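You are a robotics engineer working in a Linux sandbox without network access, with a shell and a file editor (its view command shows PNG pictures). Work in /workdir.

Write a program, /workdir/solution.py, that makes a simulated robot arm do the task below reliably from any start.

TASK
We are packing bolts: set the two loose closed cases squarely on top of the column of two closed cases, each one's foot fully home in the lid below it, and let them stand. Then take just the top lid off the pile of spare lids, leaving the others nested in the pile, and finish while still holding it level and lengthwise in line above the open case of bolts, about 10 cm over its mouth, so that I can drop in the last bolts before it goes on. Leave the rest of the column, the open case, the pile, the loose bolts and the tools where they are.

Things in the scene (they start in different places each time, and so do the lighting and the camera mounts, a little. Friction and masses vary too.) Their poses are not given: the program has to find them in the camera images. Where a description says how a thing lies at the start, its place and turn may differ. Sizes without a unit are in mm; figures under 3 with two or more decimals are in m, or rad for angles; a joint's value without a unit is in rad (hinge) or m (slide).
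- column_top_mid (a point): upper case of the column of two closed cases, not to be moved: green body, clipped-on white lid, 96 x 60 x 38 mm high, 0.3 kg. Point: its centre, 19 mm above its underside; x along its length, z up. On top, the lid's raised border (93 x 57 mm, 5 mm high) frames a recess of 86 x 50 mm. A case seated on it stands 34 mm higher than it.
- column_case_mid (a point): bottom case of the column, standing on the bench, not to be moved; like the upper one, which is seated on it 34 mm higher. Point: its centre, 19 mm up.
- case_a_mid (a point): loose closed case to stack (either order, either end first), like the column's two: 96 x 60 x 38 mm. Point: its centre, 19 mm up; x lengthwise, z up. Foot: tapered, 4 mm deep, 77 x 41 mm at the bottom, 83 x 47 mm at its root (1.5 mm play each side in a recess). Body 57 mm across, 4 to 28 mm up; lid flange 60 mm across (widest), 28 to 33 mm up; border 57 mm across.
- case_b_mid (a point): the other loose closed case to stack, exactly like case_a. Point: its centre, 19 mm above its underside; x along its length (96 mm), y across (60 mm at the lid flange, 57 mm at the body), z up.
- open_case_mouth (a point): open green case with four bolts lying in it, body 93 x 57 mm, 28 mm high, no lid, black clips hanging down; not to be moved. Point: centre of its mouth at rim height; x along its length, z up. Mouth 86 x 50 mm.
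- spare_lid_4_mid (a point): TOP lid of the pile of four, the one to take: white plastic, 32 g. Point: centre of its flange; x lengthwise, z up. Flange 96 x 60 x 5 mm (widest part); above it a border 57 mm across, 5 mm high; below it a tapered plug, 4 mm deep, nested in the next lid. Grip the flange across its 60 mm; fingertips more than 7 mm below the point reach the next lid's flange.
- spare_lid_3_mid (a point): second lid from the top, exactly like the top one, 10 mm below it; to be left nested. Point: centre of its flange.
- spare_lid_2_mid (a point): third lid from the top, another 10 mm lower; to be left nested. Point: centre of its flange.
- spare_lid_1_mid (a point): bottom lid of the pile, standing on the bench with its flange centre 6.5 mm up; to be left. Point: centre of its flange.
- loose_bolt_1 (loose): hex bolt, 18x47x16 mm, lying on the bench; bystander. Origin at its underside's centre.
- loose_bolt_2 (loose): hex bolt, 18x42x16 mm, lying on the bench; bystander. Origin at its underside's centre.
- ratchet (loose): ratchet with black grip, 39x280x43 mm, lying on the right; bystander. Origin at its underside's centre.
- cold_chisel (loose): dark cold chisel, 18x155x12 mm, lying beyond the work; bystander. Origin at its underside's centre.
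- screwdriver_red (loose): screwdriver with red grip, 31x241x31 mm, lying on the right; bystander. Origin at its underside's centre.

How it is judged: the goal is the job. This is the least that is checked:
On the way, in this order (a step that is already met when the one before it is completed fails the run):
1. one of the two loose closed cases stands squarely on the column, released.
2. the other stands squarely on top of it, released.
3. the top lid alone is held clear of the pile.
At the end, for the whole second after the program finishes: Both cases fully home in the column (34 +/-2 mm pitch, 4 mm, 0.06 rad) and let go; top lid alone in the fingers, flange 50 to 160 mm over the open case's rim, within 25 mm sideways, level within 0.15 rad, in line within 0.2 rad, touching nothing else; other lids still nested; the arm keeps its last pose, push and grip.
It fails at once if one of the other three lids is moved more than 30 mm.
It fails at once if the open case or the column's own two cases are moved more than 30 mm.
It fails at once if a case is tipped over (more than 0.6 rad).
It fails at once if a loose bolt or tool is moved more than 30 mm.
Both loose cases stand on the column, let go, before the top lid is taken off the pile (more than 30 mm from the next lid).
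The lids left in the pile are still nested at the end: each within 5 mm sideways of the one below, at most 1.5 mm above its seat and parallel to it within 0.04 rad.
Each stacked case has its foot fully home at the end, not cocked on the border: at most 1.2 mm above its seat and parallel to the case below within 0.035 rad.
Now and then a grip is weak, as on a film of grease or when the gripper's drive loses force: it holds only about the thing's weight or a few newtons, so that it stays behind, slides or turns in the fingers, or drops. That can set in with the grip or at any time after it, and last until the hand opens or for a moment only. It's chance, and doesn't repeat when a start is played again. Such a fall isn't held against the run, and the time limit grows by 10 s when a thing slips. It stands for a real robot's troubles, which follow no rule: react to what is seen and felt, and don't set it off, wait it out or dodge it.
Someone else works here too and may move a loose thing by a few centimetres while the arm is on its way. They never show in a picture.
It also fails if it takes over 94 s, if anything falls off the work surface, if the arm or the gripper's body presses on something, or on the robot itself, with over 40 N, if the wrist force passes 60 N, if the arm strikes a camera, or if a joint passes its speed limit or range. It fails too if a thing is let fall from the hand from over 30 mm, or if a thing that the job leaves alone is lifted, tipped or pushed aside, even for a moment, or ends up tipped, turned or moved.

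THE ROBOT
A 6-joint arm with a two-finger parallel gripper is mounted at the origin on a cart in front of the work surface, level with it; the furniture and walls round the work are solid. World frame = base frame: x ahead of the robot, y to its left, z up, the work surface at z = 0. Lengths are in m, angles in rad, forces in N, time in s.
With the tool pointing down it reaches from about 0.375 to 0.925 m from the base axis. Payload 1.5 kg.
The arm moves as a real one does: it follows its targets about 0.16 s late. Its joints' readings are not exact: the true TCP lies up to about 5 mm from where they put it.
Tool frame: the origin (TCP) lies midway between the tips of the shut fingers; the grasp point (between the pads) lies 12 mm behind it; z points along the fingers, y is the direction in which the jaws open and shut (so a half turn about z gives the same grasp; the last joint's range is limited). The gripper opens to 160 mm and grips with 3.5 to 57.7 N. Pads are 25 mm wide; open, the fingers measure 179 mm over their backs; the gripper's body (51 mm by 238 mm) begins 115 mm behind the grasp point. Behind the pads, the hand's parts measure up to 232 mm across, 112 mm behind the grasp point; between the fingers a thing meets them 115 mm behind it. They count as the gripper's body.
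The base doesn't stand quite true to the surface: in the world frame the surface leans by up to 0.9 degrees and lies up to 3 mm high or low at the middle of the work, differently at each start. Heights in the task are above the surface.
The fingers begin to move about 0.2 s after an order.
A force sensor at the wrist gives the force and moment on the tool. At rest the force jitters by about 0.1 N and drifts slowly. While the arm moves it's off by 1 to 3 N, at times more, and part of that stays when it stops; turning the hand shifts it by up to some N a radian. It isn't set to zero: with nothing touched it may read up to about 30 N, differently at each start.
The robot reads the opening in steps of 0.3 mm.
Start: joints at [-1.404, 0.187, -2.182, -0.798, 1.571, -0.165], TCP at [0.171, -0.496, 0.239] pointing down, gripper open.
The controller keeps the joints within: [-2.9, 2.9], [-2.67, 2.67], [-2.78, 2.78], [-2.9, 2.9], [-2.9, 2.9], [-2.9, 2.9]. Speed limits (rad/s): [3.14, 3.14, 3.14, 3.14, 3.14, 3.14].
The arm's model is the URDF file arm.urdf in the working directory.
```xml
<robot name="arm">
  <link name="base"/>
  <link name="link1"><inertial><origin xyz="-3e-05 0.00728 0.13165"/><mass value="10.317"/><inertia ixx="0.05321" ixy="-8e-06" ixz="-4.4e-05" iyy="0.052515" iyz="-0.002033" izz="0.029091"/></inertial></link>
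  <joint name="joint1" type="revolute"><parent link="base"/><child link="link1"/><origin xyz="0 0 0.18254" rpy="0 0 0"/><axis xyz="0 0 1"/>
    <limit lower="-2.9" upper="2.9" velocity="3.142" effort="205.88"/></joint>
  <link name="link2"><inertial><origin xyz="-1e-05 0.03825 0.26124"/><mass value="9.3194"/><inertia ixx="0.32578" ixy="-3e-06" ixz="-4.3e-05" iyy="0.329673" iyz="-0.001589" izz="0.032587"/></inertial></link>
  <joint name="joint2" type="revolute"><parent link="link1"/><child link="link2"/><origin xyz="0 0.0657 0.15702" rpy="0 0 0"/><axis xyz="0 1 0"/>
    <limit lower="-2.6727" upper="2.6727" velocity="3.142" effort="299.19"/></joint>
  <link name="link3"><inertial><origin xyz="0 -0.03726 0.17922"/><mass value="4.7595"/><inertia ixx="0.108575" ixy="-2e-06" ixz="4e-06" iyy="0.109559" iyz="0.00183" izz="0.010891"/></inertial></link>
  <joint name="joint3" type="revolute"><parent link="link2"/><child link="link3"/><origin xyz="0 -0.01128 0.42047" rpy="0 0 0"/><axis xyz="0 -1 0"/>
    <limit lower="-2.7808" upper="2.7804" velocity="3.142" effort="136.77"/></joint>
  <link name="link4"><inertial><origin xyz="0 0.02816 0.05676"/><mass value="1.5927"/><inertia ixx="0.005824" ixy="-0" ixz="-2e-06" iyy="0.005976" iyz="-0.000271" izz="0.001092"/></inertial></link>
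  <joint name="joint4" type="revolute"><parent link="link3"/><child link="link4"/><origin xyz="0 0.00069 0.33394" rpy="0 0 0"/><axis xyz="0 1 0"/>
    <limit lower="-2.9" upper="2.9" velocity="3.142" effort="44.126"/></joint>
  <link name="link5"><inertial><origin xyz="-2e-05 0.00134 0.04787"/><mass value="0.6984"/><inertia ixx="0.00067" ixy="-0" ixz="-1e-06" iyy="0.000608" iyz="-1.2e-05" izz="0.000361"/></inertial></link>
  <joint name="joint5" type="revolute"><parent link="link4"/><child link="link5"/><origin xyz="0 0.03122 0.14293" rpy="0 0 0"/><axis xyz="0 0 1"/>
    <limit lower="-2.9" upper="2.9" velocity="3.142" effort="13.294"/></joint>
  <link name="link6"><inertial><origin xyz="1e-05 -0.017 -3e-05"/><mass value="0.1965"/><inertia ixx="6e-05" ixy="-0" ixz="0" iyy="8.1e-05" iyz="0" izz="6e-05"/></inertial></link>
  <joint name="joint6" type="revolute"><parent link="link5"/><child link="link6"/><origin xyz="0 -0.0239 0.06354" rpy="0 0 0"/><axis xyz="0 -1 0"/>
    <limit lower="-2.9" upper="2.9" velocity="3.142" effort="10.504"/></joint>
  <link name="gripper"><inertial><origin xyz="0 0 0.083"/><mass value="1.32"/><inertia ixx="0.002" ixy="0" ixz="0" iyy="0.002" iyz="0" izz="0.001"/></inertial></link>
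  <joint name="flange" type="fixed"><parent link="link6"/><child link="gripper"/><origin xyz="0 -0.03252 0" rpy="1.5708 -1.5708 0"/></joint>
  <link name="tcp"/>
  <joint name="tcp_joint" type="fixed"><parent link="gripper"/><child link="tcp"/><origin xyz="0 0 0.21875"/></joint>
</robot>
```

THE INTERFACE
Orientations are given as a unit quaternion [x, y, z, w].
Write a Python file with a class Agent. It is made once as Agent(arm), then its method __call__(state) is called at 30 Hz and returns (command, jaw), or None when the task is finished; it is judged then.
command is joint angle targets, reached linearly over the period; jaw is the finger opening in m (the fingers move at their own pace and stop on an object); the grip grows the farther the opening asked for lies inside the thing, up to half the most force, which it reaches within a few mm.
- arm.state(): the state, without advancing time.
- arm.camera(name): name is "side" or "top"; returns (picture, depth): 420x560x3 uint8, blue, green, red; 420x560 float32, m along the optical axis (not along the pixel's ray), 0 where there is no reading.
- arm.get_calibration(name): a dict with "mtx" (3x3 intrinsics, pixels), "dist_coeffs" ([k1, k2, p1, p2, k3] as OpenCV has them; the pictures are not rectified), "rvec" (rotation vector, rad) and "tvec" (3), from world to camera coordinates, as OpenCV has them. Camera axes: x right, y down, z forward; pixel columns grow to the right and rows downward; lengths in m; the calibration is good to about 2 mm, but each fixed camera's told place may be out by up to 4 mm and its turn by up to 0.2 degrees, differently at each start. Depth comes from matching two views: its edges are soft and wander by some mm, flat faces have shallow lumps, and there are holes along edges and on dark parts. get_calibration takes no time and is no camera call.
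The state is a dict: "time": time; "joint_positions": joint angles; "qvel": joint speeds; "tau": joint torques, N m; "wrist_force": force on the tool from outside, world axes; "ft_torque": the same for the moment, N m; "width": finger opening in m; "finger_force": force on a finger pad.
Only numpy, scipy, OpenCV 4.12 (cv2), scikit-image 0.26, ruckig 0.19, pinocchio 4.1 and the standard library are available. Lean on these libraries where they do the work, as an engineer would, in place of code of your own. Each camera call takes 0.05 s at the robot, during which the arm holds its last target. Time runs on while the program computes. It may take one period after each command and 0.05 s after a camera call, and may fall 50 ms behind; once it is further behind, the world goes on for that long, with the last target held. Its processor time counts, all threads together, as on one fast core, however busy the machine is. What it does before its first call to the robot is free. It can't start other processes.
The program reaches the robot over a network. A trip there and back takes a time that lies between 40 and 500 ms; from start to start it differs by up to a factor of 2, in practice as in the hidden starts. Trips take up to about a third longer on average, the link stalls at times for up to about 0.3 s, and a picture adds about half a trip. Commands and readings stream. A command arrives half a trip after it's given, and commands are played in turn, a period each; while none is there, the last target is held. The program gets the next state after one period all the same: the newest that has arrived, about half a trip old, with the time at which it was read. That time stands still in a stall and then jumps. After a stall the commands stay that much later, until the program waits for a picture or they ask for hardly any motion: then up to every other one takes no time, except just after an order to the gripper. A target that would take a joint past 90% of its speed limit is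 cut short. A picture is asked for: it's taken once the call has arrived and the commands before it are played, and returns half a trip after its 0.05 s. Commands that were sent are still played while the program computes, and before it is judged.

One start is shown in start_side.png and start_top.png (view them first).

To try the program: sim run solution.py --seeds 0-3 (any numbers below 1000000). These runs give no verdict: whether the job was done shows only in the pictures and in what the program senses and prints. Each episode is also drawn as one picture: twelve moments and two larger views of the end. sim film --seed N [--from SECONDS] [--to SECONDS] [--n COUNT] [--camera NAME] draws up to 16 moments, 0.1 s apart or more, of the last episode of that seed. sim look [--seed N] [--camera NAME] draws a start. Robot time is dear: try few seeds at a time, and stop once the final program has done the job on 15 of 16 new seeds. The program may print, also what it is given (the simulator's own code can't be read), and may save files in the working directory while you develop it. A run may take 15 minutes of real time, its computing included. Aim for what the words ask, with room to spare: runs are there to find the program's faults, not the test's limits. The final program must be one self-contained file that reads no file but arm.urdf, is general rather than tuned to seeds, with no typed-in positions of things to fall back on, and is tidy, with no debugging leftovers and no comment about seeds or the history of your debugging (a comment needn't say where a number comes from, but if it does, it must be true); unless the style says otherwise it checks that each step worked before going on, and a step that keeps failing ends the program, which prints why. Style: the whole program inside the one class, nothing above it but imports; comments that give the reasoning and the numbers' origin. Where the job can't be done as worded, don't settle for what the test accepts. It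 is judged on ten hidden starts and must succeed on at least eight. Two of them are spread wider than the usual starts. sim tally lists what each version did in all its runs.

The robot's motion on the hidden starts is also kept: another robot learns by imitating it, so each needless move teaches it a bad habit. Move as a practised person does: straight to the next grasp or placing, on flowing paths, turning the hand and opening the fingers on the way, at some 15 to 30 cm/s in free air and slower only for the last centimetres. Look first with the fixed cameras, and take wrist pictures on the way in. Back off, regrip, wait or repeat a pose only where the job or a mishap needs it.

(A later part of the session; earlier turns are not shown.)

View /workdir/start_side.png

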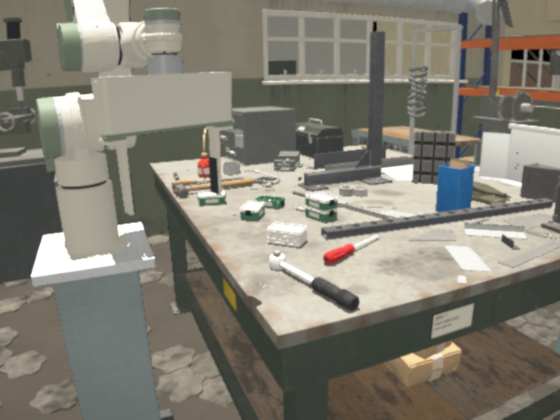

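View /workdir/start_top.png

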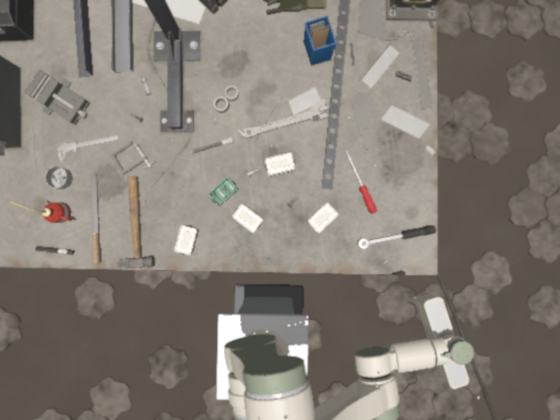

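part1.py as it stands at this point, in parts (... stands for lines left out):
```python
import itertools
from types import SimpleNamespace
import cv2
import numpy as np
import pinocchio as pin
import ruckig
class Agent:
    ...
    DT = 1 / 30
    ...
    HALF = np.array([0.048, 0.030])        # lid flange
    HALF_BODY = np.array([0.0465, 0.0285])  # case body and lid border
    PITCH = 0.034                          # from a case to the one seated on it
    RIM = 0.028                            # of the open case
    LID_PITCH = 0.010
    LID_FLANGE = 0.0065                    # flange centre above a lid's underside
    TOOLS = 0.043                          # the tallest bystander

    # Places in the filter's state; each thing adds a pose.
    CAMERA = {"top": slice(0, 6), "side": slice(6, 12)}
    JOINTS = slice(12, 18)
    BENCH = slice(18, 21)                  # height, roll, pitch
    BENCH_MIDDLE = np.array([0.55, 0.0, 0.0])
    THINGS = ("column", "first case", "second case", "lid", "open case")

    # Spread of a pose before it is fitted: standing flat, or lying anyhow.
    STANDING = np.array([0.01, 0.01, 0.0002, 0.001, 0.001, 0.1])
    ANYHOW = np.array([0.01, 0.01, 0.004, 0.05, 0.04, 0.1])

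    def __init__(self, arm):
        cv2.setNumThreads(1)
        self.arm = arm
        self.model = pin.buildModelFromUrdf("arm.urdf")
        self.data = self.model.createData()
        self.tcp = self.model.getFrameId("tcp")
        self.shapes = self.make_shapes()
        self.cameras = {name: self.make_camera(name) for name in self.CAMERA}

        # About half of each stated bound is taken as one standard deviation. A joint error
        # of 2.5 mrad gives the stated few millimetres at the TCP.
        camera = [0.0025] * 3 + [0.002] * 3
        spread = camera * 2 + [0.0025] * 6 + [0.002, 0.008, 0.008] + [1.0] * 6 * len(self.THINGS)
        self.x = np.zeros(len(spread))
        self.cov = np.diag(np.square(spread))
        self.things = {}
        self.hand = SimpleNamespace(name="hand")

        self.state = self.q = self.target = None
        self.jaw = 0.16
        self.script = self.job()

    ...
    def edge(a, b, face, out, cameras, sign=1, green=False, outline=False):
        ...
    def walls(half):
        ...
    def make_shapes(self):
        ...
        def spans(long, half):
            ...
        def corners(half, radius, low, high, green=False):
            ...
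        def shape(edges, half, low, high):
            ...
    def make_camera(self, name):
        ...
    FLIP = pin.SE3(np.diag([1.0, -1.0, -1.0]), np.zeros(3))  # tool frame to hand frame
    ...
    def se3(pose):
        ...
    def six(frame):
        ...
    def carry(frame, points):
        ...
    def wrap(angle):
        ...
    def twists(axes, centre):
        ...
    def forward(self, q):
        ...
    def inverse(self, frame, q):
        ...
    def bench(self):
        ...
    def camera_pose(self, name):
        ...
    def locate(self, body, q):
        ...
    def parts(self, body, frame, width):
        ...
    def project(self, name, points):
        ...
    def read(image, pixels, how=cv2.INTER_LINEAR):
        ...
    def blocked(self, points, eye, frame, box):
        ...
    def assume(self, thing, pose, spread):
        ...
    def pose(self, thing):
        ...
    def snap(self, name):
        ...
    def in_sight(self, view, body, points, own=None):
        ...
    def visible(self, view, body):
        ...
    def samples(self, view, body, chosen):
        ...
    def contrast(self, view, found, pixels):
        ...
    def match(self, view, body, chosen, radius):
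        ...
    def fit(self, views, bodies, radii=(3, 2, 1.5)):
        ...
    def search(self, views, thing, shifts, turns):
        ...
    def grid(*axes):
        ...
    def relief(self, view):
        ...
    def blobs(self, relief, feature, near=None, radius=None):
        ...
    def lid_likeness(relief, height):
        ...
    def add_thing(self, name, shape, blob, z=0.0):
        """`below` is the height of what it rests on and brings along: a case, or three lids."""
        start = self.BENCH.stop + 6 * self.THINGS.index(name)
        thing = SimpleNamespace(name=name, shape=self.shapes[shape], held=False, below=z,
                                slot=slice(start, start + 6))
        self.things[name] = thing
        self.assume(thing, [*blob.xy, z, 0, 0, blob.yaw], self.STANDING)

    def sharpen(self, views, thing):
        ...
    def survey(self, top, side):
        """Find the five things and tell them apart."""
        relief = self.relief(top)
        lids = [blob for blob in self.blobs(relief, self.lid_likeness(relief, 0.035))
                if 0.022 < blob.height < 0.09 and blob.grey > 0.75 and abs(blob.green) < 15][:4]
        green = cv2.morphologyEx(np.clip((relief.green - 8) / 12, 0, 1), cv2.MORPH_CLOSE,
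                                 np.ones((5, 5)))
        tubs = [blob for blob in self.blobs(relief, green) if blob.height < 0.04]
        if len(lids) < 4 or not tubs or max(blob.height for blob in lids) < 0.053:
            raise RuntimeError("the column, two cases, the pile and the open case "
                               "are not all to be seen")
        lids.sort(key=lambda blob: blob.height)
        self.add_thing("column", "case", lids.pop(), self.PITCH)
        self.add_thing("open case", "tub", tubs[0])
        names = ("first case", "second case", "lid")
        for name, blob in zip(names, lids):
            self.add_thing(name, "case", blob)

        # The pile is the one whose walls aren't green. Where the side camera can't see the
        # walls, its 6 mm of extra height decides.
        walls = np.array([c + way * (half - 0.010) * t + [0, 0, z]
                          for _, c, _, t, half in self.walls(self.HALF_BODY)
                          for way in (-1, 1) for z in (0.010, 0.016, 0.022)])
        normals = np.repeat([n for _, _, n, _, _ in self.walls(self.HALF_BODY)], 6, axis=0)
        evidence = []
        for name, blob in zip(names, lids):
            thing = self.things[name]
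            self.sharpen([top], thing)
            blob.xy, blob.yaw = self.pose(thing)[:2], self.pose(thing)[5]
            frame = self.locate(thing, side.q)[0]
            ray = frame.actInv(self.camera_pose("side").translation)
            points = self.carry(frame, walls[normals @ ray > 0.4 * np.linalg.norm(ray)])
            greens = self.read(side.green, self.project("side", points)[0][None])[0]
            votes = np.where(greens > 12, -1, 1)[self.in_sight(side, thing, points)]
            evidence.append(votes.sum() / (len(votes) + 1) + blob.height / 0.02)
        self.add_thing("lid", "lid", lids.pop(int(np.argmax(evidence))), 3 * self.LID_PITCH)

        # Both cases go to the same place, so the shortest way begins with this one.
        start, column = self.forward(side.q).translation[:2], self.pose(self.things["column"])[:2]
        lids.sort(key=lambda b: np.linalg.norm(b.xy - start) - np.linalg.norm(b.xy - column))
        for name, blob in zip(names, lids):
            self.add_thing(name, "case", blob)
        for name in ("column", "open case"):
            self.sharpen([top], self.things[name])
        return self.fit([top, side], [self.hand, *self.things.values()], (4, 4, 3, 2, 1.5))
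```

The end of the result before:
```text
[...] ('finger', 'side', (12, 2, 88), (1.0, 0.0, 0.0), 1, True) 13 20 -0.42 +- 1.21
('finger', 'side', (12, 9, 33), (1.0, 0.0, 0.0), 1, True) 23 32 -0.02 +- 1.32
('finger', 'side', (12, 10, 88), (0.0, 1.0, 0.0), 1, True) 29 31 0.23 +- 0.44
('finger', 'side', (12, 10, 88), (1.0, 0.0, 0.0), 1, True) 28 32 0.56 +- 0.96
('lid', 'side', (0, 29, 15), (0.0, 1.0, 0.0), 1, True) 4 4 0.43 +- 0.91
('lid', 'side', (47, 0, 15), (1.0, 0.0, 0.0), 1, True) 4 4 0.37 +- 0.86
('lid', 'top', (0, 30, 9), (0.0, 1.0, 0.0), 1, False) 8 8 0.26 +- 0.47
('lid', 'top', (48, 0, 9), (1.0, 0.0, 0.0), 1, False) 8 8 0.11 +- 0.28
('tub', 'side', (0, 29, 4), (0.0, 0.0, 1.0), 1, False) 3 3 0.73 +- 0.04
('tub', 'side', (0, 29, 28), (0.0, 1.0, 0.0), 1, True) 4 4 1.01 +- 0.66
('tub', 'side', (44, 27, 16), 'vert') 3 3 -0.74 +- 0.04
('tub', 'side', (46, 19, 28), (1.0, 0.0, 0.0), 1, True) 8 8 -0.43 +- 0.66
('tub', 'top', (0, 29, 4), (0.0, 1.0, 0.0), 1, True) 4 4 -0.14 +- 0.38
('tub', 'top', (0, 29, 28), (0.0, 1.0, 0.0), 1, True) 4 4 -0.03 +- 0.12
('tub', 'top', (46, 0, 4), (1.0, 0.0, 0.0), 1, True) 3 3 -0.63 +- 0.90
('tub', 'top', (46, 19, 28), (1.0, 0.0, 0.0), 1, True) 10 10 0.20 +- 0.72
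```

```bash
cd /workdir; cat > part2.py <<'E'

    def look(self, *names):
        """Pictures with the arm at rest, and the hand fitted in them."""
        views = [self.snap(name) for name in names or self.CAMERA]
        self.fit_hand(views)
        return views

    def fit_hand(self, views):
        # The arm's error needn't be the same in every posture: let it wander between looks.
        self.cov[self.JOINTS, self.JOINTS] += np.eye(6) * 0.0005 ** 2
        self.fit(views, [self.hand])

    def candidate(self, relief, thing):
        """The blob that is most likely a loose thing, and the height its underside rests at."""
        lid = thing.name == "lid"
        place = self.pose(thing)[:2]
        # A single lid hardly shows in depth, so a fallen one is found by being white.
        feature = (np.clip((relief.grey - 1.08) / 0.14, 0, 1) if lid and thing.lost
                   else self.lid_likeness(relief, 0.035))
        # Being nudged moves a thing a few centimetres; after a fall it may skid further.
        blobs = self.blobs(relief, feature, place, 0.25 if thing.lost else 0.09)
        options = []
        for blob in blobs:
            if blob.height < (0.004 if lid else 0.022) or blob.grey < 0.7 or abs(blob.green) > 15:
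                continue
            # Depth reads the recess, 5 mm below the top; it is good to a few millimetres.
            z = blob.height - (thing.shape.box[1, 2] - 0.005)
            others = [other for other in self.things.values() if other is not thing
                      and np.linalg.norm(self.pose(other)[:2] - blob.xy) < 0.045]
            tops = [self.top_of(other) for other in others]
            if others and z < max(tops) - 0.015:
                continue
            score = blob.score - np.linalg.norm(blob.xy - place)
            from_pile = np.linalg.norm(blob.xy - self.pile)
            if self.stack[-1] in others:
                z = max(tops) - 0.004
            elif lid and not thing.lost:
                z = self.pose(thing)[2]
            elif lid and from_pile < 0.03:
                # The pile looks the same without its top lid, so any other lid comes first.
                z, score = 3 * self.LID_PITCH, score - 0.5
            elif z < 0.007:
                z = 0.0
            options.append((score, z, blob))
        return max(options, key=lambda option: option[0])[1:] if options else (None, None)

    def refind(self, views, thing):
        """Find a loose thing again just before reaching for it: it may have been moved."""
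        z, blob = self.candidate(self.relief(views[0]), thing)
        if blob is None:
            return False
        old = self.x.copy(), self.cov.copy()
        old_score = self.search(views, thing, np.zeros((1, 3)), np.zeros((1, 3)))[0]
        flat = z == 0 or thing.name == "lid" and np.linalg.norm(blob.xy - self.pile) < 0.09 \
            and abs(z - 3 * self.LID_PITCH) < 0.001
        self.assume(thing, [*blob.xy, z, 0, 0, blob.yaw], self.STANDING if flat else self.ANYHOW)
        self.sharpen(views[:1], thing)
        seen, matched = self.fit(views, [thing])[thing.name, "top"]
        new_score = self.search(views, thing, np.zeros((1, 3)), np.zeros((1, 3)))[0]
        moved = np.linalg.norm(self.pose(thing)[:2] - old[0][thing.slot][:2])
        if not thing.lost and moved < 0.004 and old_score > 0.85 * new_score:
            # Still where it was. The first picture, without the arm's shadow, is the better.
            self.x, self.cov = old
            return True
        if matched < max(16, seen / 2):
            self.x, self.cov = old
            return False
        thing.lost = False
        return True

    def check_grip(self, views, thing):
        """Measure how a thing sits in the fingers: it may have slid or turned about the pads."""
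        before = self.pose(thing)
        shifts = self.grid(np.arange(-8, 9) * 0.002, [0], np.arange(-11, 3) * 0.002)
        best, unmoved = self.search(views, thing, shifts,
                                    self.grid([0], np.arange(-6, 7) * 0.08, [0]))
        if best > 0.5 and unmoved < 0.7 * best:
            self.assume(thing, self.pose(thing), [0.003, 0.0003, 0.003, 0.005, 0.06, 0.005])
        else:
            self.x[thing.slot] = before
        self.fit(views, [thing], (2, 1.5, 1.5))

    def is_home(self, views):
        """Whether the top case of the column stands squarely in the lid below it."""
        case, under = self.stack[-1], self.stack[-2]
        self.assume(case, self.pose(case), [0.005, 0.005, 0.002, 0.02, 0.02, 0.06])
        self.sharpen(views, case)
        tally = self.fit(views, [case])
        apart = self.six(self.se3(self.pose(under)).actInv(self.se3(self.pose(case))))
        # The play is 1.5 mm and the foot is out of the recess at 4.5 mm. The measurement is
        # good to a millimetre, so a case that was felt to go home gets the benefit of it.
        limit = 0.0040 if case.felt_home else 0.0028
        if (sum(matched for _, matched in tally.values()) < 20 or np.abs(apart[:2]).max() > limit
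                or abs(self.wrap(apart[5])) > 0.06 or apart[2] > self.PITCH + 0.003):
            return False
        # Being seated fixes its height and tilt, and keeps it within the play.
        rows = np.zeros((5, len(self.x)))
        rows[:, case.slot], rows[:, under.slot] = np.eye(6)[:5], -np.eye(6)[:5]
        noise = np.diag(np.square([0.001, 0.001, 0.0002, 0.002, 0.002]))
        gain = self.cov @ rows.T @ np.linalg.inv(rows @ self.cov @ rows.T + noise)
        self.x += gain @ ([0, 0, self.PITCH, 0, 0] - rows @ self.x)
        self.cov -= gain @ rows @ self.cov
        return True

    # ---------------------------------------------------------------- planning

    OPENING = 0.080    # 10 mm each side of a flange: room for error, yet clear of neighbours
    SHUT = 0.045       # far enough inside a flange for the full grip
    CLEARANCE = 0.022  # over whatever is passed, and more than a case can slide down the pads

    def top_of(self, thing):
        return self.pose(thing)[2] + thing.shape.box[1, 2]

    def posture(self, pose):
        """Joint readings that put the hand truly at a pose in the bench's frame."""
        # With the hand down, joint 1 follows the bearing and the hand's yaw is q1 - q6.
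        q = self.q.copy()
        swing = np.arctan2(pose[1], pose[0]) - np.arctan2(self.target[1], self.target[0])
        q[0] += swing
        q[5] += swing - (pose[5] - self.target[5])
        return self.inverse(self.bench() * self.se3(pose), q) - self.x[self.JOINTS]

    def unwound(self, frame, yaw):
        pose = self.six(frame)
        pose[5] = yaw + (pose[5] - yaw + np.pi) % (2 * np.pi) - np.pi
        return pose

    def hand_pose(self, q):
        """The hand's true pose in the bench's frame for some joint readings."""
        return self.unwound(self.bench().actInv(self.locate(self.hand, q)[0]), self.target[5])

    def hand_for(self, pose, grip=(0,) * 6):
        """The hand's pose that brings a thing held at `grip` to `pose`, either end first.

        The smaller turn is taken unless it winds joint 6 up towards its limit.
        """
        options = []
        for turns in (-1, 0, 1):
            yaw = self.target[5] + self.wrap(pose[5] - self.target[5]) + turns * np.pi
            hand = self.unwound(self.se3([*pose[:3], 0, 0, yaw]) * self.se3(grip).inverse(), yaw)
            wound = abs(self.posture(hand)[5])
            options.append((abs(yaw - self.target[5]) + 0.3 * wound + 10 * (wound > 2.6), hand))
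        return min(options, key=lambda option: option[0])[1]

    @staticmethod
    def overlap(a, half_a, b, half_b):
        """Whether two rectangles at the poses a and b overlap, seen from above."""
        a, b = ((tuple(1000 * pose[:2]), tuple(2000 * np.array(half)), np.degrees(pose[5]))
                for pose, half in ((a, half_a), (b, half_b)))
        return cv2.rotatedRectangleIntersection(a, b)[0] != cv2.INTERSECT_NONE

    def safe_height(self, pose):
        """The lowest the TCP may pass over a place, with whatever hangs in the fingers."""
        things = self.things.values()
        # Fingers and load lie within 50 mm of the TCP both ways; 20 mm is kept round that.
        tops = [self.top_of(thing) for thing in things if not thing.held
                and self.overlap(pose, (0.07, 0.07), self.pose(thing), self.HALF)]
        hang = [-self.pose(thing)[2] for thing in things if thing.held]
        return max([self.TOOLS, *tops]) + max([0, *hang]) + self.CLEARANCE

    def route(self, goal):
        """Legs (end pose, top speed, bow): up, across on the lowest clear slope, and down."""
        start = self.hand_pose(self.q)
        share = np.linspace(0, 1, 21)
        line = start + share[:, None] * (goal - start)
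        # A straight line can pass nearer to the base than the arm reaches: bow it outward.
        radius = np.linalg.norm(line[:, :2], axis=1)
        lack = min(0.38, radius[0], radius[-1]) - radius.min()
        bow = np.r_[lack * line[10, :2] / radius[10], 0, 0, 0, 0]
        line += 4 * (share * (1 - share))[:, None] * bow
        need = np.array([self.safe_height(pose) for pose in line])
        firsts = np.linspace(max(start[2], need[0]), max(start[2], need.max()), 12)
        lasts = ((need[1:] - firsts[:, None] * (1 - share[1:])) / share[1:]).max(1)
        lasts = np.maximum(lasts, goal[2])
        best = np.argmin(firsts + lasts)
        up, over = start.copy(), goal.copy()
        up[2], over[2] = firsts[best], lasts[best]
        legs = [(up, 0.25, 0)] if up[2] > start[2] + 0.004 else []
        if over[2] < goal[2] + 0.004:
            return legs + [(goal, 0.28, bow)]
        return legs + [(over, 0.28, bow), (goal, 0.12, 0)]

    def hidden(self, q, thing):
        """The share of a thing's outline that the arm, as a string of balls, hides from above."""
        hand = self.forward(q)
        joints = [self.data.oMi[i].translation.copy() for i in range(2, 7)]
        balls = [np.c_[np.linspace(a, b, 8), np.full(8, radius)]
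                 for a, b, radius in zip(joints, joints[1:], (0.075, 0.06, 0.042, 0.04))]
        body = self.grid([0], np.linspace(-0.095, 0.095, 7), [0.14, 0.21])
        fingers = self.grid([0], [-0.045, 0.045], [0.01, 0.05, 0.09])
        balls += [np.c_[self.carry(hand, points), np.full(len(points), radius)]
                  for points, radius in ((body, 0.033), (fingers, 0.015))]
        balls = np.vstack(balls)
        # The outline is taken 12 mm too large, for blur and for a thing that was moved.
        outline = self.grid([-1, 0, 1], [-1, 0, 1], [1]) * [*self.HALF + 0.012,
                                                            thing.shape.box[1, 2]]
        eye = self.camera_pose("top").translation
        rays = self.carry(self.bench() * self.se3(self.pose(thing)), outline) - eye
        rays /= np.linalg.norm(rays, axis=1, keepdims=True)
        centres = balls[:, :3] - eye
        miss = (centres ** 2).sum(1) - (rays @ centres.T) ** 2
        return np.mean((miss < balls[:, 3] ** 2).any(1))

    def lookout(self, thing, also, least):
        """A pose on the way to a thing, as near to it as the top camera still sees it."""
        grasp, start = self.hand_for(self.pose(thing)), self.hand_pose(self.q)
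        bearing = np.arctan2(*(start - grasp)[1::-1])
        offsets = [radius * np.array([np.cos(angle), np.sin(angle)])
                   for radius in least + np.arange(5) * 0.03
                   for angle in bearing + np.arange(12) * np.pi / 6]

        def detour(offset):
            return np.linalg.norm(grasp[:2] + offset - start[:2]) + 2 * np.linalg.norm(offset)

        best, best_cost = None, np.inf
        for offset in sorted(offsets, key=detour):
            pose = grasp + np.r_[offset, 0, 0, 0, 0]
            if detour(offset) > best_cost:
                break
            if not 0.36 < np.linalg.norm(pose[:2]) < 0.84:
                continue
            pose[2] = self.safe_height(pose) + 0.015
            q = self.posture(pose)
            cost = detour(offset) + pose[2] + 0.8 * self.hidden(q, thing)
            if also is not None:
                cost += 0.5 * self.hidden(q, also)
            if cost < best_cost:
                best, best_cost = pose, cost
        if best is None:
            raise RuntimeError(f"the {thing.name} is out of reach")
        return best

    # ---------------------------------------------------------------- moving

    def command(self, target):
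        self.target = target
        self.q = self.inverse(self.se3(target), self.q)

    def move(self, legs, holding=False):
        """Run jerk-limited legs, each begun before the last has ended, so that they flow.

        At this jerk an overlap of 0.5 s rounds a corner by 8 mm. With `holding`, the arm
        brakes and False is returned as soon as the fingers are empty.
        """
        origin = last = self.target
        plan, end, lead = [], 0.0, 0.0
        for pose, speed, bow in legs:
            goal = self.unwound(self.forward(self.posture(pose)), pose[5])
            # A turn counts as an arc of 0.2 m radius, which keeps it under 1.4 rad/s.
            length = max(np.linalg.norm((goal - last)[:3]),
                         0.2 * np.linalg.norm((goal - last)[3:]), 1e-4)
            wish, profile = ruckig.InputParameter(1), ruckig.Trajectory(1)
            wish.current_position, wish.target_position = [0.0], [length]
            wish.max_velocity, wish.max_acceleration, wish.max_jerk = [speed], [0.7], [3.0]
            ruckig.Ruckig(1).calculate(wish, profile)
            begin = end - min(lead, 0.65 * profile.duration)
            end, lead = begin + profile.duration, min(0.5, 0.65 * profile.duration)
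            plan.append((begin, profile, length, goal - last, bow))
            last = goal
        clock, pace, braking = 0.0, 1.0, False
        while clock < end and pace > 0:
            braking = braking or (holding and not self.has_hold())
            pace -= braking * self.DT / 0.3
            clock += max(pace, 0) * self.DT
            target = origin
            for begin, profile, length, change, bow in plan:
                share = profile.at_time(np.clip(clock - begin, 0, profile.duration))[0][0] / length
                target = target + share * change + 4 * share * (1 - share) * bow
            self.command(target)
            yield
        return not braking

    def until(self, done, timeout):
        for _ in range(round(timeout / self.DT)):
            if done():
                return True
            yield
        return done()

    def settle(self, within=0.002):
        def arrived():
            lag = self.unwound(self.forward(np.array(self.state["joint_positions"])),
                               self.target[5]) - self.target
            return np.linalg.norm(lag * [1, 1, 1, 0, 0, 0.1]) < within

        return (yield from self.until(arrived, 1.5))

    def has_hold(self):
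        """Flange (60 mm) or border (57 mm) is between the pads; empty, they shut further."""
        return 0.055 < self.state["width"] < 0.063

    def let_go(self, thing):
        """Open the fingers. A thing that was in them is taken to be where the hand had it."""
        if thing.held:
            hand = self.hand_pose(np.array(self.state["joint_positions"]))
            pose = self.six(self.se3(hand) * self.se3(self.pose(thing)))
            thing.held, pose[3:5] = False, 0
            self.assume(thing, pose, self.ANYHOW)
        self.jaw = self.OPENING
        yield
        if not (yield from self.until(lambda: self.state["width"] > 0.068, 2.0)):
            raise RuntimeError("the fingers don't open")

    def lose(self, thing):
        """A thing has slipped out: look for it below, and pass over it until it is found."""
        yield from self.let_go(thing)
        self.x[thing.slot][2] = min(self.pose(thing)[2], self.safe_height(self.pose(thing)),
                                    max([0] + [self.top_of(other) for other in self.stack
                                               if self.overlap(self.pose(thing), self.HALF,
                                                               self.pose(other), self.HALF)]))
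        thing.lost = True
        return "it slipped out of the fingers"

    # ---------------------------------------------------------------- the job
    # Each step returns None if it worked, or else what went wrong.

    def pick(self, thing):
        # On a case the grasp point, 12 mm up the pads, meets the middle of the flange. On the
        # lid the tips go to its flange's lower edge, 4.5 mm above where they'd meet the next.
        lid = thing.name == "lid"
        tips = self.LID_FLANGE - 0.0025 if lid else 0.0185
        goal = self.hand_for(self.pose(thing) + [0, 0, tips, 0, 0, 0])
        # The gripper's body begins 124 mm above the tips, lower than the column gets to be.
        column = self.stack[-1]
        if (goal[2] + 0.118 < self.top_of(column)
                and self.overlap(goal, (0.035, 0.125), self.pose(column), self.HALF)):
            raise RuntimeError(f"the {thing.name} lies too near the column to be gripped")
        yield from self.move(self.route(goal))
        yield from self.settle(0.001 if lid else 0.003)
        for _ in range(3):
            if lid:  # close gently, so that a finger that comes first doesn't knock the pile
                for self.jaw in np.linspace(0.070, 0.058, 8):
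                    yield
            self.jaw = self.SHUT
            yield
            top = self.snap("top")
            firm = yield from self.until(
                lambda: self.state["finger_force"] > 15 or self.state["width"] < 0.055, 1.2)
            yield
            on_border = self.state["width"] < 0.0583
            if not self.has_hold() or firm and not on_border:
                break
            # Too high a grip, or a feeble one, is better mended before lifting than after.
            yield from self.let_go(thing)
            if on_border:
                goal[2] -= 0.003
                yield from self.move([(goal, 0.03, 0)])
                yield from self.settle(0.001)
        else:
            return "the grip is not firm on its flange"
        if not self.has_hold():
            yield from self.let_go(thing)
            return "the fingers missed it"

        # The pads have centred and squared it; lengthwise and in height it is as it stood.
        self.fit_hand([top, self.snap("side")])
        hand = self.hand_pose(np.array(self.state["joint_positions"]))
        pose = self.pose(thing)
        turned = np.pi * round((hand[5] - pose[5]) / np.pi)
        grip = self.six(self.se3(hand).actInv(self.se3(pose) * self.se3([0] * 5 + [turned])))
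        thing.held, thing.below = True, 0.0
        self.assume(thing, grip * [1, 0, 1, 0, 1, 0], [0.0008, 0.0003, 0.0007, 0.005, 0.01, 0.005])
        return None

    def seat_pose(self, case, above):
        under = self.pose(self.stack[-1])
        return self.hand_for(under + [0, 0, self.PITCH + above, 0, 0, 0], self.pose(case))

    def feel_home(self, tare):
        """Lower the foot into the recess, giving way to the sideways push of its taper.

        The arm yields about 1 mm to 5 N and is felt a quarter of a second late, which sets
        the creep speed and the gains. Home is where the push is firm and straight up.
        """
        press, force, touched, calm = 4.5, np.zeros(3), False, 0
        floor = self.target[2] - 0.016
        for _ in range(round(7 / self.DT)):
            force += 0.5 * (np.array(self.state["wrist_force"]) - tare - force)
            sideways = np.linalg.norm(force[:2])
            target = self.target.copy()
            if not touched and force[2] > 1.8:
                touched = True
                now = self.forward(np.array(self.state["joint_positions"])).translation
                target[2] = max(target[2], now[2] - 0.0007)
            if touched:
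                target[:2] += 0.0008 * self.DT * force[:2] * max(0, 1 - 0.3 / (sideways + 1e-9))
                target[2] += np.clip(0.0006 * (force[2] - press), -0.007, 0.02) * self.DT
            else:
                target[2] -= 0.007 * self.DT
            calm = calm + 1 if force[2] > 3.3 and sideways < 0.25 * force[2] else 0
            if calm >= 5:
                return True
            if target[2] < floor or not self.has_hold():
                break
            self.command(target)
            yield
        return False

    def stack_up(self, case):
        # The foot is 4 mm deep, so the hover is that much more above the seat.
        hover = self.seat_pose(case, 0.004 + self.CLEARANCE)
        if not (yield from self.move(self.route(hover), holding=True)):
            return (yield from self.lose(case))
        yield from self.settle()
        views = self.look()
        self.check_grip(views, case)
        forces = []
        for _ in range(3):
            yield
            forces.append(self.state["wrist_force"])
        # Line up first if there is much to correct, and stop 3 mm short of the border.
        near, legs = self.seat_pose(case, 0.007), []
        if np.linalg.norm((near - self.hand_pose(self.q)) * [1, 1, 0, 0.05, 0.05, 0.05]) > 0.004:
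            legs.append((self.seat_pose(case, 0.018), 0.1, 0))
        if not (yield from self.move(legs + [(near, 0.08, 0)], holding=True)):
            return (yield from self.lose(case))
        firm = yield from self.feel_home(np.mean(forces, axis=0))
        if not self.has_hold():
            return (yield from self.lose(case))
        seat = self.pose(self.stack[-1])[2] + self.PITCH
        yield from self.let_go(case)
        case.felt_home = firm and self.pose(case)[2] < seat + 0.0025
        self.x[case.slot][2] = seat
        self.stack.append(case)
        return None

    def present(self, lid):
        """Hold the lid 10 cm over the open case, or just above the column if that is close."""
        pose = self.pose(self.things["open case"])
        pose[2] += self.RIM + 0.10 - self.LID_FLANGE
        column = self.stack[-1]
        if self.overlap(pose, (0.060, 0.052), self.pose(column), self.HALF):
            pose[2] = max(pose[2], self.top_of(column) + 0.008)
        for _ in range(3):
            goal = self.hand_for(pose, self.pose(lid))
            if not (yield from self.move(self.route(goal), holding=True)):
                return (yield from self.lose(lid))
            yield from self.settle()
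            views = self.look()
            self.check_grip(views, lid)
            yield
            if not self.has_hold():
                return (yield from self.lose(lid))
            held = self.six(self.se3(self.hand_pose(self.q)) * self.se3(self.pose(lid)))
            if np.hypot(*held[3:5]) < 0.08 and np.linalg.norm(held[:3] - pose[:3]) < 0.012:
                return None
        raise RuntimeError("the lid won't stay level in the fingers")

    def job(self):
        self.survey(self.snap("top"), self.snap("side"))
        self.stack = [self.things["column"]]
        self.pile = self.pose(self.things["lid"])[:2]
        self.jaw = self.OPENING
        queue = [self.things[name] for name in ("first case", "second case", "lid")]
        setbacks = dict.fromkeys(self.THINGS, 0)
        unchecked, unseen = None, 0
        while queue:
            # One short stop on the way in serves to find the next thing again and to check
            # the case just put down, which the hand hid until now.
            thing = queue[0]
            least = 0.05 + 0.07 * (unseen + thing.lost)
            yield from self.move(self.route(self.lookout(thing, unchecked, least)))
            yield from self.settle()
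            views = self.look()
            trouble = None
            if unchecked is not None and not self.is_home(views):
                thing = self.stack.pop()
                queue.insert(0, thing)
                setbacks[thing.name] += 1
                print(f"{thing.name}: not home, seating it again")
            elif not self.refind(views, thing):
                trouble = "it is not to be seen lying upright"
            unchecked, unseen = None, (unseen + 1 if trouble else 0)
            trouble = trouble or (yield from self.pick(thing))
            step = self.present if thing.name == "lid" else self.stack_up
            trouble = trouble or (yield from step(thing))
            if trouble:
                setbacks[thing.name] += 1
                print(f"{thing.name}: {trouble}")
            else:
                unchecked = queue.pop(0)
            if trouble and setbacks[thing.name] > 3 or setbacks[thing.name] > 4:
                raise RuntimeError(f"too many failed tries with the {thing.name}")

    def __call__(self, state):
        self.state = state
        if self.q is None:
            self.q = np.array(state["joint_positions"], float)
            self.target = self.six(self.forward(self.q))
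        try:
            next(self.script)
        except StopIteration:
            return None
        except RuntimeError as reason:
            print(f"Stopped: {reason}.")
            return None
        return self.q, float(self.jaw)
E
python - <<'E'
s=open('part1.py').read()
s=s.replace("slot=slice(start, start + 6))","lost=False, felt_home=False, slot=slice(start, start + 6))")
s=s.replace("        self.things = {}\n","        self.things, self.stack, self.pile = {}, [], None\n")
s=s.replace("        return self.fit([top, side], [self.hand","        self.fit([top, side], [self.hand")
open('solution.py','w').write(s+open('part2.py').read())
E
cat > devtail.py <<'E'

import pickle,time
np.set_printoptions(linewidth=200,precision=1,suppress=True)
Base=Agent
class Agent(Base):
    def __init__(s,arm):
        s.pics=[];s.log=[];s.ev=[];s.cal={c:arm.get_calibration(c) for c in ('top','side')}
        super().__init__(arm)
        cam=arm.camera
    def P(s,*a):
        print('%.1f'%s.state['time'],*a); s.ev.append((s.state['time'],a))
    def snap(s,n):
        class A:
            def camera(_,n): s.last=arm.camera(n);return s.last
            def state(_): return arm.state()
        arm=s.arm;s.arm=A();v=super().snap(n);s.arm=arm
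        s.pics.append(dict(name=n,im=s.last,st=s.state,x=s.x.copy(),cov=s.cov.copy(),held={k:(t.held,t.below) for k,t in s.things.items()}));return v
    def survey(s,*a):
        super().survey(*a);s.P({k:(s.pose(t)[[0,1,5]]*1e3).round().astype(int).tolist() for k,t in s.things.items()})
    def fit_hand(s,v):
        a=s.hand_pose(v[-1].q);super().fit_hand(v);s.dh=(s.hand_pose(v[-1].q)-a)[:3]*1e3
    def refind(s,v,t):
        a=s.pose(t);r=super().refind(v,t);d=s.pose(t)-a;d[5]=s.wrap(d[5]);s.P('refind',t.name,r,d[[0,1,2,5]]*1e3,'dist %.0f'%(1e3*np.linalg.norm((s.hand_pose(s.q)-a)[:2])),'dh',s.dh);return r
    def check_grip(s,v,t):
        a=s.pose(t);super().check_grip(v,t);s.P('grip',a[[0,2,4]]*1e3,'->',s.pose(t)[[0,2,4]]*1e3,'sc %.2f %.2f'%s.sc,'dh',s.dh,'w %.1f f %.0f'%(s.state['width']*1e3,s.state['finger_force']))
    def search(s,*a):
        s.sc=super().search(*a);return s.sc
    def fit(s,v,b,*a):
        r=super().fit(v,b,*a);s.tally=r
        if len(s.stack)>1 and b==[s.stack[-1]]:
            s.apart=s.six(s.se3(s.pose(s.stack[-2])).actInv(s.se3(s.pose(s.stack[-1]))));s.apart[5]=s.wrap(s.apart[5])
        return r
    def is_home(s,v):
        r=super().is_home(v);s.P('home',r,s.apart*1e3,list(s.tally.values()),s.stack[-1].felt_home);return r
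    def pick(s,t):
        r=yield from super().pick(t);s.P('picked',t.name,r,'dh',s.dh,'w %.1f'%(s.state['width']*1e3));return r
    def feel_home(s,tare,*a):
        t0=s.state['time'];a0=s.target.copy();n=len(s.log);r=yield from super().feel_home(tare,*a)
        c=[t for t in s.things.values() if t.held][0];h=s.se3(s.hand_pose(np.array(s.state['joint_positions'])))*s.se3(s.pose(c))
        d=s.se3(s.pose(s.stack[-1])).actInv(h).translation-[0,0,.034];F=np.array([l[0]['wrist_force'] for l in s.log[n:]])-tare
        s.P('felt',r,'%.1fs'%(s.state['time']-t0),'at',d*1e3,'maxF %.1f lat %.1f'%(F[:,2].max(),np.hypot(F[:,0],F[:,1]).max()),F[-1]);s.ev.append((t0,('tare',tare)));return r
    def __call__(s,st):
        t=time.process_time();r=super().__call__(st);s.log.append((st,s.q.copy(),s.target.copy(),s.jaw,time.process_time()-t))
        if r is None:
            s.snap('top');s.snap('side')
            k='data/r%d.pkl'%(abs(s.cal['top']['tvec'][0])*1e6)
            pickle.dump(dict(cal=s.cal,log=s.log,pics=s.pics,ev=s.ev,x=s.x),open(k,'wb'));print(k)
        return r
E
cat > go.sh <<'E'
cat solution.py devtail.py ${2:-} > dev.py; sim run dev.py --seeds $1 | sed 's/\[ */[/g; s/\([^ ]\)  */\1 /g'
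E
sh go.sh 2-3
```

```text
seed 2: ran (39.44 s, 0.52 s of it while the program computed)
  peaks (forces smoothed over 0.04 s; joint_speed as a share of its limit): {'wrist_N': 15.66, 'joint_speed': 0.86}; upsets: ['case_a was moved 19 mm at 3.0 s']
  printed:
    0.4 {'column': [421, -93, 1788], 'open case': [584, 313, 633], 'first case': [633, -40, 2764], 'second case': [655, 183, 2578], 'lid': [419, -245, 2850]}
    4.0 refind first case True [16.7 -9. -0. -7.2] dist 140 dh [-0.2 0.3 0.5]
    6.5 picked first case None dh [-0.3 -0. 0.3] w 59.7
    9.0 grip [-0.5 -19.6 1.1] -> [-0.8 -19.3 3.2] sc 0.86 0.86 dh [0.6 -0.3 0. ] w 59.7 f 29
    11.4 felt True 1.8s at [-0.9 -1.2 -0.5] maxF 16.1 lat 4.0 [1.1 -0.5 5.3]
    14.6 home True [0.5 0.9 33.4 2. 16.6 10.2] [(48, 48), (64, 57)] True
    14.6 refind second case True [0. 0. 0. 0.] dist 110 dh [-0. -0. 0.1]
    16.7 picked second case None dh [-0.2 -0. -0.3] w 59.7
    second case: it slipped out of the fingers
    20.1 refind second case True [10.6 7.3 0. 34.7] dist 120 dh [0. 0. 0.2]
    22.2 picked second case None dh [-0.1 -0.2 -0.3] w 59.7
    25.5 grip [-0.3 -18.6 -0. ] -> [-0.7 -18.2 8.7] sc 0.76 0.76 dh [0.4 -0.1 0.3] w 59.7 f 29
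    27.8 felt True 1.6s at [1.2 1.3 -0.2] maxF 13.0 lat 2.8 [-2.5 1.2 13. ]
    31.3 home True [0.1 0.5 33.4 0.5 9.7 -5.8] [(48, 48), (59, 59)] True
    31.3 refind lid True [0. 0. 0. 0.] dist 110 dh [-0.2 0.3 0. ]
    33.6 picked lid None dh [-0.2 -0. 0.1] w 59.4
    37.8 grip [0.1 -4.2 -0.3] -> [0.2 -4.2 -1.5] sc 0.75 0.74 dh [0.3 0.1 1. ] w 59.4 f 29
    data/r43661.pkl
seed 3: ran (36.18 s, 0.56 s of it while the program computed)
  peaks (forces smoothed over 0.04 s; joint_speed as a share of its limit): {'wrist_N': 7.52, 'joint_speed': 0.68}; upsets: ['case_a was moved 25 mm at 1.9 s']
  printed:
    0.3 {'column': [683, 171, -83], 'open case': [704, -7, 889], 'first case': [527, -337, 2533], 'second case': [461, 297, 431], 'lid': [554, 45, 1262]}
    2.8 refind first case True [-12.2 21. 0. 7.9] dist 142 dh [-0.5 1.8 0.3]
    5.1 picked first case None dh [-0.3 0.1 0.3] w 59.7
    8.7 grip [-0.1 -19.2 0.6] -> [-0.4 -20. -2.9] sc 0.72 0.65 dh [-0.2 -0.9 -0.6] w 59.7 f 29
    10.9 felt True 1.6s at [1.3 0.4 0.2] maxF 8.0 lat 1.6 [-1.6 -0.4 7.3]
    14.0 home True [0.7 -0.2 34. -2.5 -4.3 -0.2] [(48, 45), (60, 54)] True
    14.0 refind second case True [0. 0. 0. 0.] dist 80 dh [-0.3 -0.2 -0.3]
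    16.2 picked second case None dh [-0. -0.2 -0.2] w 59.7
    second case: it slipped out of the fingers
    19.1 refind second case True [12.2 11.3 -0. 12.8] dist 120 dh [0.4 -0. -0.4]
    21.3 picked second case None dh [-0.2 -0.1 -0.1] w 59.7
    24.0 grip [-0.2 -18.9 0.8] -> [-0.4 -18.7 3. ] sc 0.80 0.80 dh [-0. 0.4 0.2] w 59.7 f 29
    26.2 felt True 1.5s at [1.3 0.4 0.2] maxF 8.0 lat 1.8 [-1.8 -0.3 8. ]
    29.8 home True [0.9 0.4 34. -2.5 -9.2 8.8] [(38, 36), (61, 51)] True
    29.8 refind lid True [0. 0. 0. 0.] dist 110 dh [0.1 -0.1 0.1]
    32.2 picked lid None dh [0.1 -0.1 0.1] w 59.7
    34.4 grip [0.1 -4.2 0. ] -> [-0.3 -3.9 -6.6] sc 0.97 0.89 dh [-0.4 0.4 -0.4] w 59.7 f 29
    data/r52714.pkl
seed 2 drawn, picture: /workdir/pics/film_8_2.png
seed 3 drawn, picture: /workdir/pics/film_8_3.png
2 run
```

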